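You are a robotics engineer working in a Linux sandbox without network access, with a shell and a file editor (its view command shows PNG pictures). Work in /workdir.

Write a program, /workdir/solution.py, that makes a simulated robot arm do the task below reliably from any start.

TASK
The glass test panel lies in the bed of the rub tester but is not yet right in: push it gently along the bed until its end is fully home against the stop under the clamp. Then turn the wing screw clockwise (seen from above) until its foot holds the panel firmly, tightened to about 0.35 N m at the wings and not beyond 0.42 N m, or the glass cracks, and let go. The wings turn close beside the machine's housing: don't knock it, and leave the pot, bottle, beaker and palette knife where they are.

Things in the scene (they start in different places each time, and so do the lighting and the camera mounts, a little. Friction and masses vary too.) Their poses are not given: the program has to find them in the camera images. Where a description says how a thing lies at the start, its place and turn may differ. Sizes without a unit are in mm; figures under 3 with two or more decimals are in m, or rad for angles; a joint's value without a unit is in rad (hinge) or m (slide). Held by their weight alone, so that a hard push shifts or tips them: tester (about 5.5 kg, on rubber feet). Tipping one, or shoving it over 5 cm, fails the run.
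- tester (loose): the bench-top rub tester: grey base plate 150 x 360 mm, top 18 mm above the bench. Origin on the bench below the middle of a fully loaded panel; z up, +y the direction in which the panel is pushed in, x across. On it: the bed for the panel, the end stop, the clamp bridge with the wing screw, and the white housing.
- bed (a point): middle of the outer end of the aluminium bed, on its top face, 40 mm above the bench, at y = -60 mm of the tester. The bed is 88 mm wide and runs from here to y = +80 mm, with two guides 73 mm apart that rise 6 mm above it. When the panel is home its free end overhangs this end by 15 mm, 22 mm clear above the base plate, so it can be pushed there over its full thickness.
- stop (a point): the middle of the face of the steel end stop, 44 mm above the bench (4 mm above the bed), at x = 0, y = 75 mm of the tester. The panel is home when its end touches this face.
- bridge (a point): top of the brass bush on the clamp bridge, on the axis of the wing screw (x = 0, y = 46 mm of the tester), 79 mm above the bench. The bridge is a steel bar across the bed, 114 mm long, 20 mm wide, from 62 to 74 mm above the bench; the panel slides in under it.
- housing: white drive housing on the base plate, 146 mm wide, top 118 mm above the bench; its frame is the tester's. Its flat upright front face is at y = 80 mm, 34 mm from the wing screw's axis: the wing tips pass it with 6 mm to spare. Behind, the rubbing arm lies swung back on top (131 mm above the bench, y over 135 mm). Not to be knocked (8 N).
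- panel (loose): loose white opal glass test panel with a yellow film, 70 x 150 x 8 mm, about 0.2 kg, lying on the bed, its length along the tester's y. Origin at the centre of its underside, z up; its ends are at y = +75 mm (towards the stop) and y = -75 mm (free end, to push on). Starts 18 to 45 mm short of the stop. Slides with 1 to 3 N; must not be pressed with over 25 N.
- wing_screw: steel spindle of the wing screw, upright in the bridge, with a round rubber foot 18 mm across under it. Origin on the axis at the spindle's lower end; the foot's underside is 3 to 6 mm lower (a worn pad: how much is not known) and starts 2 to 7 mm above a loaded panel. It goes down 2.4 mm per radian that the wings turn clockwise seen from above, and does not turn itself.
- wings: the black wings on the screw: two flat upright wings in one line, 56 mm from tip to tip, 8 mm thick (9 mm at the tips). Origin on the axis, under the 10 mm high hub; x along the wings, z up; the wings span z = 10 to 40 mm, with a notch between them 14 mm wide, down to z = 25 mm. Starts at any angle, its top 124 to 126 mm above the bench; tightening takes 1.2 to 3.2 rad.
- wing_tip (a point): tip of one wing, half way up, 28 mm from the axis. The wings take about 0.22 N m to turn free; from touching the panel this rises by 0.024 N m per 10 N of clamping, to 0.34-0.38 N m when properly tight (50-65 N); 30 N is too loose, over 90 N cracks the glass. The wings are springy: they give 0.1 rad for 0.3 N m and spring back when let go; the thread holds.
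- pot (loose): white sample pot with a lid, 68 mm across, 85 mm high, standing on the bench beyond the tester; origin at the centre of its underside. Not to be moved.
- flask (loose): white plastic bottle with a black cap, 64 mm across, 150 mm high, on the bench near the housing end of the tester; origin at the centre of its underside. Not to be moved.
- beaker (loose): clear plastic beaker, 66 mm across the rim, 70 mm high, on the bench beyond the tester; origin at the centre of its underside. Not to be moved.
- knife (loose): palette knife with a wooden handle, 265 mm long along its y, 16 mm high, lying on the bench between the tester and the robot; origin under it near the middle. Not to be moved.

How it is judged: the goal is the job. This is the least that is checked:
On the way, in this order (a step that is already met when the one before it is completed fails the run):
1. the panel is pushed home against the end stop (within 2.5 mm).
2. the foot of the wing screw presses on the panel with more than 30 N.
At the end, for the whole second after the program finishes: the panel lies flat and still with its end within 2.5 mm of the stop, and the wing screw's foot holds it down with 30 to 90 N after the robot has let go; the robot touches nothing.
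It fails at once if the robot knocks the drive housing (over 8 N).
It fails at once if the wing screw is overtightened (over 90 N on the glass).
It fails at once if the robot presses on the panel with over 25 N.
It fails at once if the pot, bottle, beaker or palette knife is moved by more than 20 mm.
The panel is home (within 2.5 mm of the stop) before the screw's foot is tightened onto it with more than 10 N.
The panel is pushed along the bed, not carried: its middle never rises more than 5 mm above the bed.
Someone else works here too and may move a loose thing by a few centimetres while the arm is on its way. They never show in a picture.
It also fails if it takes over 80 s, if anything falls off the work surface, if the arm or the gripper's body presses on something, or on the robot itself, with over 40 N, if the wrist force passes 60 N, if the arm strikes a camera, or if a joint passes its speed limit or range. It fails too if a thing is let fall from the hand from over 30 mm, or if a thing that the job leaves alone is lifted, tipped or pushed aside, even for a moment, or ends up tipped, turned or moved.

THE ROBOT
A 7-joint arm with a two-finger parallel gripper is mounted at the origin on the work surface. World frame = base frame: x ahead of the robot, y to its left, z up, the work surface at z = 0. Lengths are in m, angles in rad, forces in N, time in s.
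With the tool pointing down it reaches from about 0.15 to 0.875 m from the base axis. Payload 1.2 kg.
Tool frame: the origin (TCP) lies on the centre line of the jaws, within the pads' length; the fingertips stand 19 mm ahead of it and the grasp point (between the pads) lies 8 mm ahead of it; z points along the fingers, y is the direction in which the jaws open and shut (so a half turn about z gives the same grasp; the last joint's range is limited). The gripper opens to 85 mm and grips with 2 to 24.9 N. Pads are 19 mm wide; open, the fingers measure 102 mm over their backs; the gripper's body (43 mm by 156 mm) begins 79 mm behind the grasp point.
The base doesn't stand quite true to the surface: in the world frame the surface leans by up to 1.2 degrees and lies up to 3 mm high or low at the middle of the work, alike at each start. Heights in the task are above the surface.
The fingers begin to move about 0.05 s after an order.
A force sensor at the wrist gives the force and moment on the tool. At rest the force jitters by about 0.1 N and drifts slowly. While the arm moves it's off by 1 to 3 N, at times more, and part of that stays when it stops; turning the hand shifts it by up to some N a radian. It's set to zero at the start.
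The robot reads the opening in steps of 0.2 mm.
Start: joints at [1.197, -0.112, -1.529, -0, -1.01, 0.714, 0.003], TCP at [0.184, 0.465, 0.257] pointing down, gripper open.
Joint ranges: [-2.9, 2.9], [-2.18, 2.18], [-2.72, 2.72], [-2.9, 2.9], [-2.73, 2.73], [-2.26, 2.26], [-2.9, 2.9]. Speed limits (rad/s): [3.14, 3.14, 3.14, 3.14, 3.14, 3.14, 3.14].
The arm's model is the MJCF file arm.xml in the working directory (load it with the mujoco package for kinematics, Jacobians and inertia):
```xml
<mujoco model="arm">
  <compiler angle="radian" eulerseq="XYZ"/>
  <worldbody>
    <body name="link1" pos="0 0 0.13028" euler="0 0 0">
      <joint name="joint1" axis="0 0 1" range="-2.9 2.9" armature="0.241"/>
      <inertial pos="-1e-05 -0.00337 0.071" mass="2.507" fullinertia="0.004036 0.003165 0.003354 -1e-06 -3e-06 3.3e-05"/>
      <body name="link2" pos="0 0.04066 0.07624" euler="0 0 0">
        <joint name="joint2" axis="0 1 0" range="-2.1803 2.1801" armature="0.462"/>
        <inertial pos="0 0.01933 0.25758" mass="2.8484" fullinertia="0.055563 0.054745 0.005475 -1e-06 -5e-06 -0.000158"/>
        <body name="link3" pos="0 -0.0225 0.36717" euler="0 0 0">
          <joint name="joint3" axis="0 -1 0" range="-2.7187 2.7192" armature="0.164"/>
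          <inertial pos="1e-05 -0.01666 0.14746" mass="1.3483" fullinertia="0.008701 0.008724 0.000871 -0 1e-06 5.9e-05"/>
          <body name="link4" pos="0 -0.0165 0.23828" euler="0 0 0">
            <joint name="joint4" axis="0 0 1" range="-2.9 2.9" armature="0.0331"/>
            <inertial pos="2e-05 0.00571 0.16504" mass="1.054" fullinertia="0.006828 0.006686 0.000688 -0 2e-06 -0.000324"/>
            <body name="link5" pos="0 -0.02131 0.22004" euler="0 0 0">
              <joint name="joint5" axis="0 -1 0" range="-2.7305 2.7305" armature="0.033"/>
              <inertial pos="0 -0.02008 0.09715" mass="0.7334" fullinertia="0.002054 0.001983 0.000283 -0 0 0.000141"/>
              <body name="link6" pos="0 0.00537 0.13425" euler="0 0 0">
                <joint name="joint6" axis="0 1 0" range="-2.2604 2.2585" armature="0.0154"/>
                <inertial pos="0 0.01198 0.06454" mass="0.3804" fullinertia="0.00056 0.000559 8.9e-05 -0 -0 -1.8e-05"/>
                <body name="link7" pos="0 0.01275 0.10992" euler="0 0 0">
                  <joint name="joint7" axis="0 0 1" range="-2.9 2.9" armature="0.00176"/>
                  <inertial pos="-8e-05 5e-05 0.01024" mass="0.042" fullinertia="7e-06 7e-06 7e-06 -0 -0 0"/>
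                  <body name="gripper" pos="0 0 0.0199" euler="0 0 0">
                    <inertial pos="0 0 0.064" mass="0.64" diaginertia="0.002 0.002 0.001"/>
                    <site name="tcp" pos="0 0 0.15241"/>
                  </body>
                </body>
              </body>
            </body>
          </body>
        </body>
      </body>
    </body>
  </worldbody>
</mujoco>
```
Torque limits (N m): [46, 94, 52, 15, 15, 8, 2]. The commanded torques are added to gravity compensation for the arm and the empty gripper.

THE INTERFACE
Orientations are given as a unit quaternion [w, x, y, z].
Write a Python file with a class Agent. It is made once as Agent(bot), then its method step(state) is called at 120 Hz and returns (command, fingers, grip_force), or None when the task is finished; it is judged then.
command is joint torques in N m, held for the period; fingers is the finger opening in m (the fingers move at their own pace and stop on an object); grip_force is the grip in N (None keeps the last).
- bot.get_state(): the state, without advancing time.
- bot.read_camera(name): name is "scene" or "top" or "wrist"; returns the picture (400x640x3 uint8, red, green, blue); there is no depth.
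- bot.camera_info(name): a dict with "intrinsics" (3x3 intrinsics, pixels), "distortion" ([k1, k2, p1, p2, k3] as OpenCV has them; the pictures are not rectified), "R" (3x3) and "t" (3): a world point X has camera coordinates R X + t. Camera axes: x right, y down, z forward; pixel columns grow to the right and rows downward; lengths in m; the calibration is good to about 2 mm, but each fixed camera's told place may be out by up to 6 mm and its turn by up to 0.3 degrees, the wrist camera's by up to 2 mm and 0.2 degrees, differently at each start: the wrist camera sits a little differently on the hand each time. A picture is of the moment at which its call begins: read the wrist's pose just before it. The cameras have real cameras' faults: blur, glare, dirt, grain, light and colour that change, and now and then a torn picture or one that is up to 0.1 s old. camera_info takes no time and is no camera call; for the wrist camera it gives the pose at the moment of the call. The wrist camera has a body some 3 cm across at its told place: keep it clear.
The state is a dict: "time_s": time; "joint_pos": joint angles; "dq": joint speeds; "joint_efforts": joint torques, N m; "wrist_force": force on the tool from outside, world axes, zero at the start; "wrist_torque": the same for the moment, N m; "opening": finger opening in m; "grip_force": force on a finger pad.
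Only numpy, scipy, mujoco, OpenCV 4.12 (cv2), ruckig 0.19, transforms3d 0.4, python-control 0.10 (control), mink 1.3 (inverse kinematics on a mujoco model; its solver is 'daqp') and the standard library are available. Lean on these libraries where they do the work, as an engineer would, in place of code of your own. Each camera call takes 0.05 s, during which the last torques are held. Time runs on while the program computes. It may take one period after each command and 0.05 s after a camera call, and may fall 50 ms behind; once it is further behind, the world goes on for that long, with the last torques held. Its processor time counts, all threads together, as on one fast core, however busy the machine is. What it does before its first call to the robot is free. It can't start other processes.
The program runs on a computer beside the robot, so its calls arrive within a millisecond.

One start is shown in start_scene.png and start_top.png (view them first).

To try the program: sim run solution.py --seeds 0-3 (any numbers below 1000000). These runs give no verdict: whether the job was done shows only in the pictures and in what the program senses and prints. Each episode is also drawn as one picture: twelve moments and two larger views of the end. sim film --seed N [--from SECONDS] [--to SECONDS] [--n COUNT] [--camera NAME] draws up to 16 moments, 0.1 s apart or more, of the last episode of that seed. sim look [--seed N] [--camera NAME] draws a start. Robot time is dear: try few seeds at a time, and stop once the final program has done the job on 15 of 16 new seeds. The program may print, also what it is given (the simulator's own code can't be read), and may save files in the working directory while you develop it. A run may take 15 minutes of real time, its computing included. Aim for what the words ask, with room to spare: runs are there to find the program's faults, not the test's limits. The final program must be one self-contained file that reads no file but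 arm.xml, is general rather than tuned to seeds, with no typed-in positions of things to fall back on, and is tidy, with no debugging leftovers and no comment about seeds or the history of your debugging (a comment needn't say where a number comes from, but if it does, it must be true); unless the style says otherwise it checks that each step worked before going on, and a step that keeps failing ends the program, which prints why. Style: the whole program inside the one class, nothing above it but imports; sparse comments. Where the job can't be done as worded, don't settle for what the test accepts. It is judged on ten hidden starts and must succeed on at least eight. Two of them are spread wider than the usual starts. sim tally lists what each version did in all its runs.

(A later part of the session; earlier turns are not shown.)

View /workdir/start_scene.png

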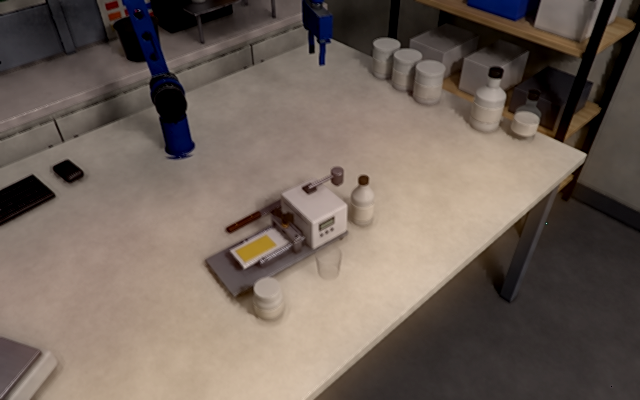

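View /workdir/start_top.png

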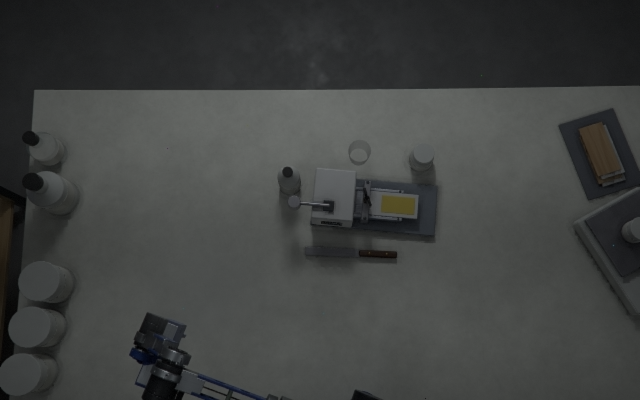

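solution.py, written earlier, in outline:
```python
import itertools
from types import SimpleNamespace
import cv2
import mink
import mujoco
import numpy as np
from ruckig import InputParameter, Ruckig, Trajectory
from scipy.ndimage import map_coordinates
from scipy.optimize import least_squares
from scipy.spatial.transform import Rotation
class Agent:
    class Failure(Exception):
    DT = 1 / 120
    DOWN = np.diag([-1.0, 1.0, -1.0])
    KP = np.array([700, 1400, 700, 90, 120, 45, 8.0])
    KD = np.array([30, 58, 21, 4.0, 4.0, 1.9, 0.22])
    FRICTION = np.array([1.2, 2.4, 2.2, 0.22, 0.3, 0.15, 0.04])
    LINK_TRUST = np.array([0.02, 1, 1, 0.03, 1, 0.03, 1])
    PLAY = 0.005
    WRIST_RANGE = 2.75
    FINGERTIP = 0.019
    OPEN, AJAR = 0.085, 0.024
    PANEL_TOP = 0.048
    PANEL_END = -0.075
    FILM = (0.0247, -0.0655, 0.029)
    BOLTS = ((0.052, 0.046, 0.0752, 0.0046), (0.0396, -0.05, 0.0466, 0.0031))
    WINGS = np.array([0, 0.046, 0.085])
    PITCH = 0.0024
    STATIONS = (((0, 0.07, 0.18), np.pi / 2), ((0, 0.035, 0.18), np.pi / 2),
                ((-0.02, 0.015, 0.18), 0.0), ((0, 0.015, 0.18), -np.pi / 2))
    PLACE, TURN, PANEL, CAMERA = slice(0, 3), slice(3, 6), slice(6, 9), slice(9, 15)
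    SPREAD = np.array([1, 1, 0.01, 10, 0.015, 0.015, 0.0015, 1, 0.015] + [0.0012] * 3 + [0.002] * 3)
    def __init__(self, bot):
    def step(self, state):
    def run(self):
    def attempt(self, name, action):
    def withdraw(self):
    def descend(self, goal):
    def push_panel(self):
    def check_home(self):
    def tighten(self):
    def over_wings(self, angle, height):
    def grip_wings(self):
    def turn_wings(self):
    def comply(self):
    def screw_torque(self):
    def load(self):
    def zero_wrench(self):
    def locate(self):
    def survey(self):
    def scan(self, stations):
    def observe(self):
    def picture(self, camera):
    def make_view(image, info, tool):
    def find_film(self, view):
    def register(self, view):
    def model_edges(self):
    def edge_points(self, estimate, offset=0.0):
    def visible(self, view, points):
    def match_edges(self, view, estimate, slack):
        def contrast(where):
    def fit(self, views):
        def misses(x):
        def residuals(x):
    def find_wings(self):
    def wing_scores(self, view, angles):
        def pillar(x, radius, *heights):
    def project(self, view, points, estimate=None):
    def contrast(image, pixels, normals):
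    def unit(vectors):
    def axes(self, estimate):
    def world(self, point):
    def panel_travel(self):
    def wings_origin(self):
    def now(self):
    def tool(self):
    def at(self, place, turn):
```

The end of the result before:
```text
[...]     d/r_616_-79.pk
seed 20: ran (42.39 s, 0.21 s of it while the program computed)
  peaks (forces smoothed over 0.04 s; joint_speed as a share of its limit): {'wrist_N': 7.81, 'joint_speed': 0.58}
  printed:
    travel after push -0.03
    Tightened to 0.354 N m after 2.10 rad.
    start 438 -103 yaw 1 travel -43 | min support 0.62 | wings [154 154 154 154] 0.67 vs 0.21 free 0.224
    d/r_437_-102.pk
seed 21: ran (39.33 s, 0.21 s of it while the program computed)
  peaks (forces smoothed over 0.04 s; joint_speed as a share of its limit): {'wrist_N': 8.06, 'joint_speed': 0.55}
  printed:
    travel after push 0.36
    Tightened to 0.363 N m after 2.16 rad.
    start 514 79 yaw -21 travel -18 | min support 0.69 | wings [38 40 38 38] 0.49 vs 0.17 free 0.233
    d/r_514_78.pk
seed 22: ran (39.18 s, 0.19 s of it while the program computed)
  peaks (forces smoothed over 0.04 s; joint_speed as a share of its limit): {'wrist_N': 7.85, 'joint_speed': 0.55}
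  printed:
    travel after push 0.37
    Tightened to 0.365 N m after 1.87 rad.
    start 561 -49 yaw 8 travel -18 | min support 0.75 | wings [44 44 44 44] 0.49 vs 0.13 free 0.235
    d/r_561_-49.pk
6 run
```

```bash
cd /workdir; cat > off2.py <<'E'
import pickle,glob,cv2,numpy as np,sys
from solution import Agent
np.set_printoptions(precision=2,suppress=True,linewidth=200)
class B:
    def get_state(s): return dict(joint_pos=np.zeros(7)+.1,time_s=0)
rng=np.random.default_rng(0);bad=[];badp=[]
for f in sorted(glob.glob('d/r_*')):
    L,raw,ev=pickle.load(open(f,'rb'));a=Agent(B())
    V=[a.make_view(*r[1:]) for r in raw];print(f,'top-wrist',(a.find_film(V[0])[0]-a.find_film(V[1])[0])*1e3,np.array([e[2] for e in ev]))
    for v,e in zip(V[1:],ev):
        if e[2]<.7:
            a.estimate=e[1];m=a.match_edges(v,e[1],0);F=a.edges.film
            d=((a.project(v,a.edge_points(e[1]),e[1])-m.pixels)*m.normals).sum(1)
            print('   t %.1f'%e[0],[(int(m.seen[p].sum()),int(m.found[p].sum()),int((m.found&(abs(d)<1.2))[p].sum())) for p in (F,~F)])
    for k in (5,10):
      for n in range(6):
        import copy;v=copy.copy(V[k+1]);t=rng.uniform(0,6.3);d=np.array([np.cos(t),np.sin(t),0])*rng.uniform(.008,.04);v.t=v.t+v.R@d
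        a.estimate=ev[k-1][1];bad.append(a.fit(V[k-3:k+1]+[v])[1])
print(np.sort(bad)[::-1][:20])
E
OMP_NUM_THREADS=1 python off2.py
```

```text
d/r_437_-102.pk top-wrist [ -0.05 -10.14   0.  ] [0.91 0.83 0.75 0.62 0.68 0.73 0.93 0.86 0.84 0.85 0.83]
   t 7.4 [(48, 30, 30), (63, 55, 47)]
   t 9.3 [(38, 26, 26), (59, 55, 51)]
d/r_499_-85.pk top-wrist [7.21 3.72 0.  ] [0.97 0.92 0.91 0.88 0.92 0.91 0.87 0.92 0.94 0.88 0.92]
d/r_514_78.pk top-wrist [9.58 9.33 0.  ] [0.88 0.9  0.94 0.91 0.83 0.69 0.86 0.9  0.92 0.86 0.93]
   t 10.1 [(48, 48, 48), (32, 28, 22)]
d/r_538_-2.pk top-wrist [-5.65 -1.04  0.  ] [0.92 0.9  0.89 0.91 0.88 0.81 0.93 0.9  0.92 0.92 0.92]
d/r_561_-49.pk top-wrist [ 0.54 -1.35  0.  ] [0.91 0.9  0.88 0.88 0.93 0.75 0.95 0.92 0.95 0.92 0.98]
d/r_616_-79.pk top-wrist [-6.05 -0.72  0.  ] [0.92 0.9  0.91 0.88 0.93 0.91 0.88 0.86 0.86 0.86 0.69]
   t 26.8 [(24, 24, 24), (48, 47, 31)]
d/r_671_84.pk top-wrist [-3.85 13.43  0.  ] [0.84 0.86 0.83 0.54 0.73 0.54 0.86 0.86 0.83 0.86 0.89]
   t 7.1 [(48, 26, 26), (64, 59, 54)]
   t 10.4 [(48, 28, 26), (32, 27, 25)]
[0.71 0.22 0.22 0.16 0.12 0.1  0.09 0.08 0.06 0.06 0.04 0.03 0.03 0.03 0.02 0.02 0.   0.   0.   0.  ]
```

```bash
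cd /workdir; cat > off3.py <<'E'
import pickle,cv2,numpy as np
from solution import Agent
R=[]
for f,k in (('d/r_437_-102.pk',4),('d/r_671_84.pk',4),('d/r_671_84.pk',6)):
    raw=pickle.load(open(f,'rb'))[1];v=Agent.make_view(*raw[k][1:])
    R.append(np.hstack([raw[k][1][...,::-1],cv2.cvtColor(np.uint8(np.clip(v.yellow*300+60,0,255)),8)]))
cv2.imwrite('pics/m.png',np.vstack(R))
E
python off3.py
```

View /workdir/pics/m.png

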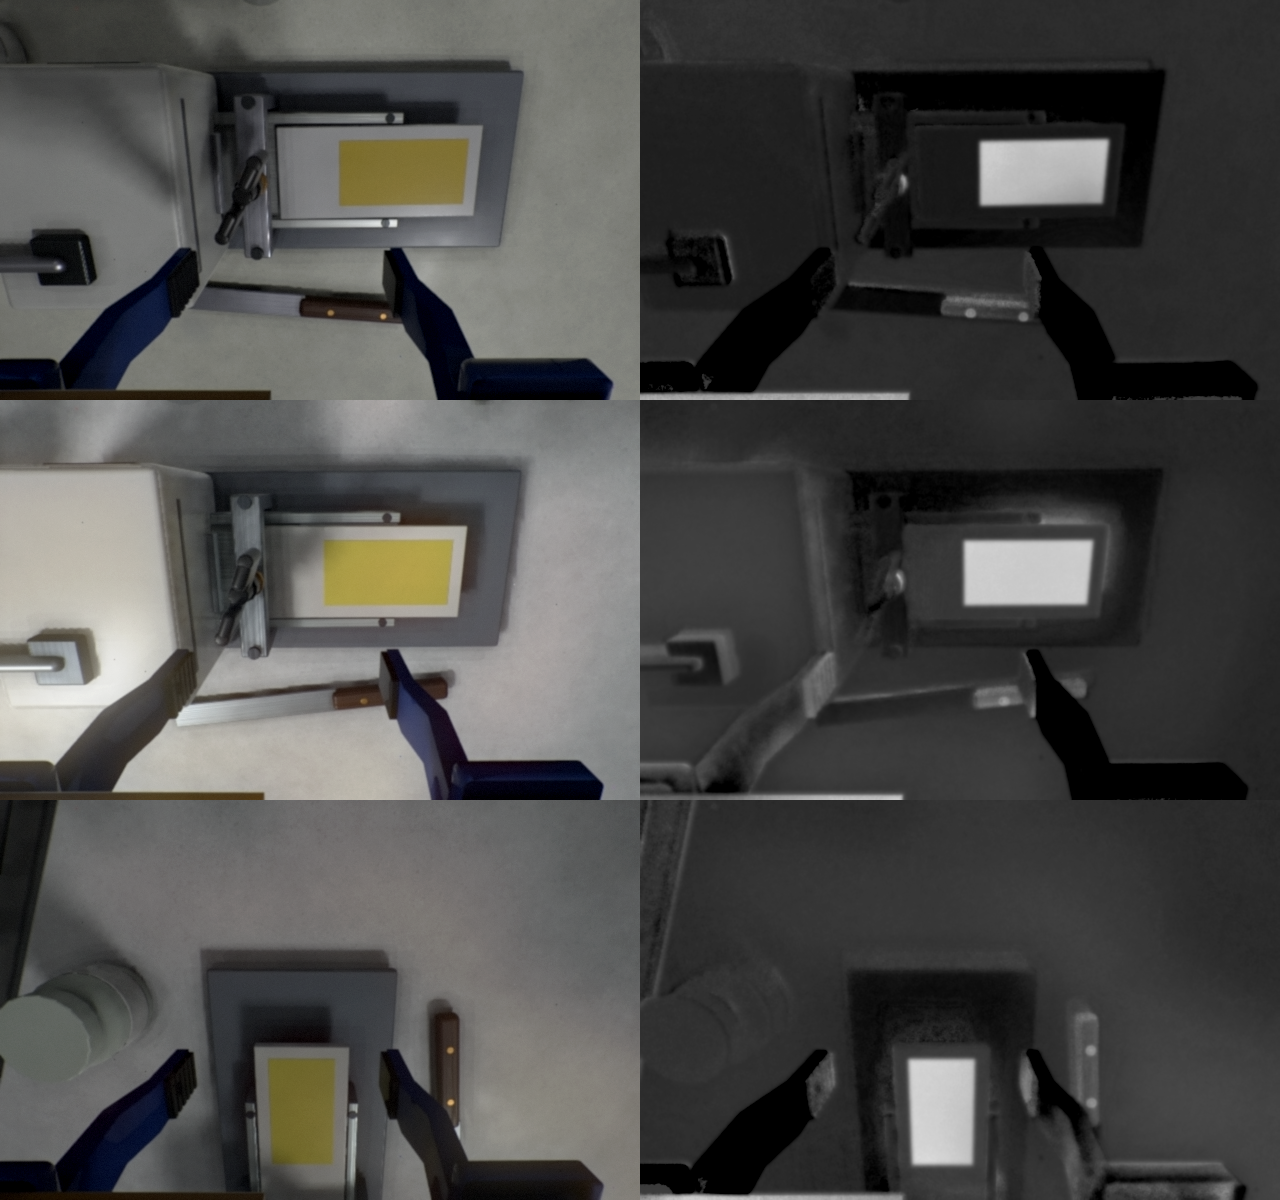

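```bash
cd /workdir; cat > off3.py <<'E'
import pickle,cv2,numpy as np
from solution import Agent
np.set_printoptions(precision=2,suppress=True,linewidth=200)
class B:
    def get_state(s): return dict(joint_pos=np.zeros(7)+.1,time_s=0)
a=Agent(B());R=[]
for f in ('d/r_437_-102.pk','d/r_671_84.pk'):
    L,raw,ev=pickle.load(open(f,'rb'))
    for e in ev: print(e[1]*1e3)
    r=[]
    for k in (2,4):
        v=Agent.make_view(*raw[k][1:]);a.estimate=ev[4][1];m=a.match_edges(v,a.estimate,0);px=a.project(v,a.edge_points(a.estimate),a.estimate)
        im=cv2.undistort(raw[k][1],v.K,raw[k][2]['distortion'])[...,::-1];c=np.array([200,80]) if k==4 else np.array([150,200])
        im=cv2.resize(im[c[1]:c[1]+200,c[0]:c[0]+300],None,fx=3,fy=3)
        for p,fo,s in zip(px,m.found,m.seen):
            if s:cv2.circle(im,tuple(((p-c)*3+1).astype(int).tolist()),2,(0,255,0) if fo else (0,0,255),-1)
        r.append(im)
    R.append(np.hstack(r))
cv2.imwrite('pics/m.png',np.vstack(R))
E
python off3.py
```

View /workdir/pics/m.png

```text
[ 437.97 -102.79    2.75   17.13   -1.42   17.53   -0.36  -42.97    9.47   -0.      0.01   -0.04    0.02   -0.2    -0.06]
[ 438.92 -103.92    3.37   20.75   13.36    7.42   -0.1   -56.4     9.67    0.      0.01   -0.04    0.1    -0.17   -0.05]
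[ 438.66 -104.01    3.07   20.13   13.85    7.5    -0.26  -54.41    8.47    0.08   -0.07    0.     -0.15    0.09   -0.84]
[ 438.4  -103.01    3.14   20.36   12.18    7.99   -0.26  -54.02    9.13    0.52    0.63    0.2    -0.98   -0.42   -1.13]
[ 438.34 -103.      3.19   19.67   12.82    8.65   -0.27  -54.04    8.96    0.51    0.49    0.16   -1.24   -0.39   -1.92]
[ 438.23 -102.56    3.01   19.83   14.2    16.2    -0.24  -55.17    8.87    0.29   -0.13    0.11   -3.55    0.38   -1.52]
[ 438.28 -102.31    3.4    19.31    5.69    8.36   -0.68   -0.02  -13.07    0.      0.01   -0.04   -0.14    0.09    0.02]
[ 438.58 -103.04    3.45   20.39    7.32    7.54   -0.7    -0.05  -13.27    0.29    0.59    0.1    -0.51    0.47    0.07]
[ 438.47 -102.98    3.41   20.     10.77    8.39   -0.71   -0.06  -13.76    0.34    0.78    0.09    0.13    0.43   -0.85]
[ 438.39 -102.97    3.47   20.63   12.23    8.84   -0.71   -0.03  -13.83    0.36    0.63    0.06   -0.45    0.31   -0.52]
[ 438.42 -102.91    3.41   20.99   11.39    9.79   -0.69   -0.06  -14.33    0.47    0.56    0.03   -0.8    -0.09   -0.48]
[671.66  84.07   0.85 406.31  24.55   6.69  -0.55 -33.31  -3.42  -0.     0.    -0.01  -0.17  -0.18  -0.05]
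[673.81  82.17   1.39 405.2   16.06   8.42  -0.5  -38.8   -2.9   -0.     0.01  -0.02   0.19  -0.12  -0.04]
[673.53  82.19   1.44 403.44  19.51   8.97  -0.33 -44.34  -1.33  -0.     0.03  -0.03   0.18  -0.01  -0.5 ]
[673.75  84.17   1.46 404.24  18.94  12.18  -0.51 -44.5   -0.87  -0.63   1.21   0.21  -0.82  -0.68  -0.5 ]
[673.82  84.04   1.27 404.1   21.37  11.06  -0.54 -44.6    0.43  -1.01   1.45   0.24  -0.11   0.06  -0.46]
[673.91  84.13   1.23 404.24  20.3   12.69  -0.64 -44.72   0.09  -0.95   1.19   0.24  -1.03  -0.13  -0.83]
[674.71  85.68   1.75 401.25  12.99  11.45  -1.56   0.67  -1.56   0.     0.01  -0.02  -0.22   0.09   0.03]
[673.84  84.07   1.53 403.78  20.31  13.53  -1.41   0.52  -1.47  -0.96   1.3    0.23  -0.64  -0.26   0.06]
[673.81  84.07   1.44 403.58  20.86  11.93  -1.41   0.5   -1.26  -0.84   1.37   0.18  -0.36  -0.43  -0.38]
[673.79  84.     1.42 403.37  20.67  10.11  -1.4    0.48  -0.71  -0.74   1.38   0.19  -0.32  -0.77  -0.6 ]
[673.69  84.01   1.51 403.76  22.33  10.2   -1.39   0.45  -1.08  -0.89   1.31   0.2   -0.53  -0.19  -0.16]
```

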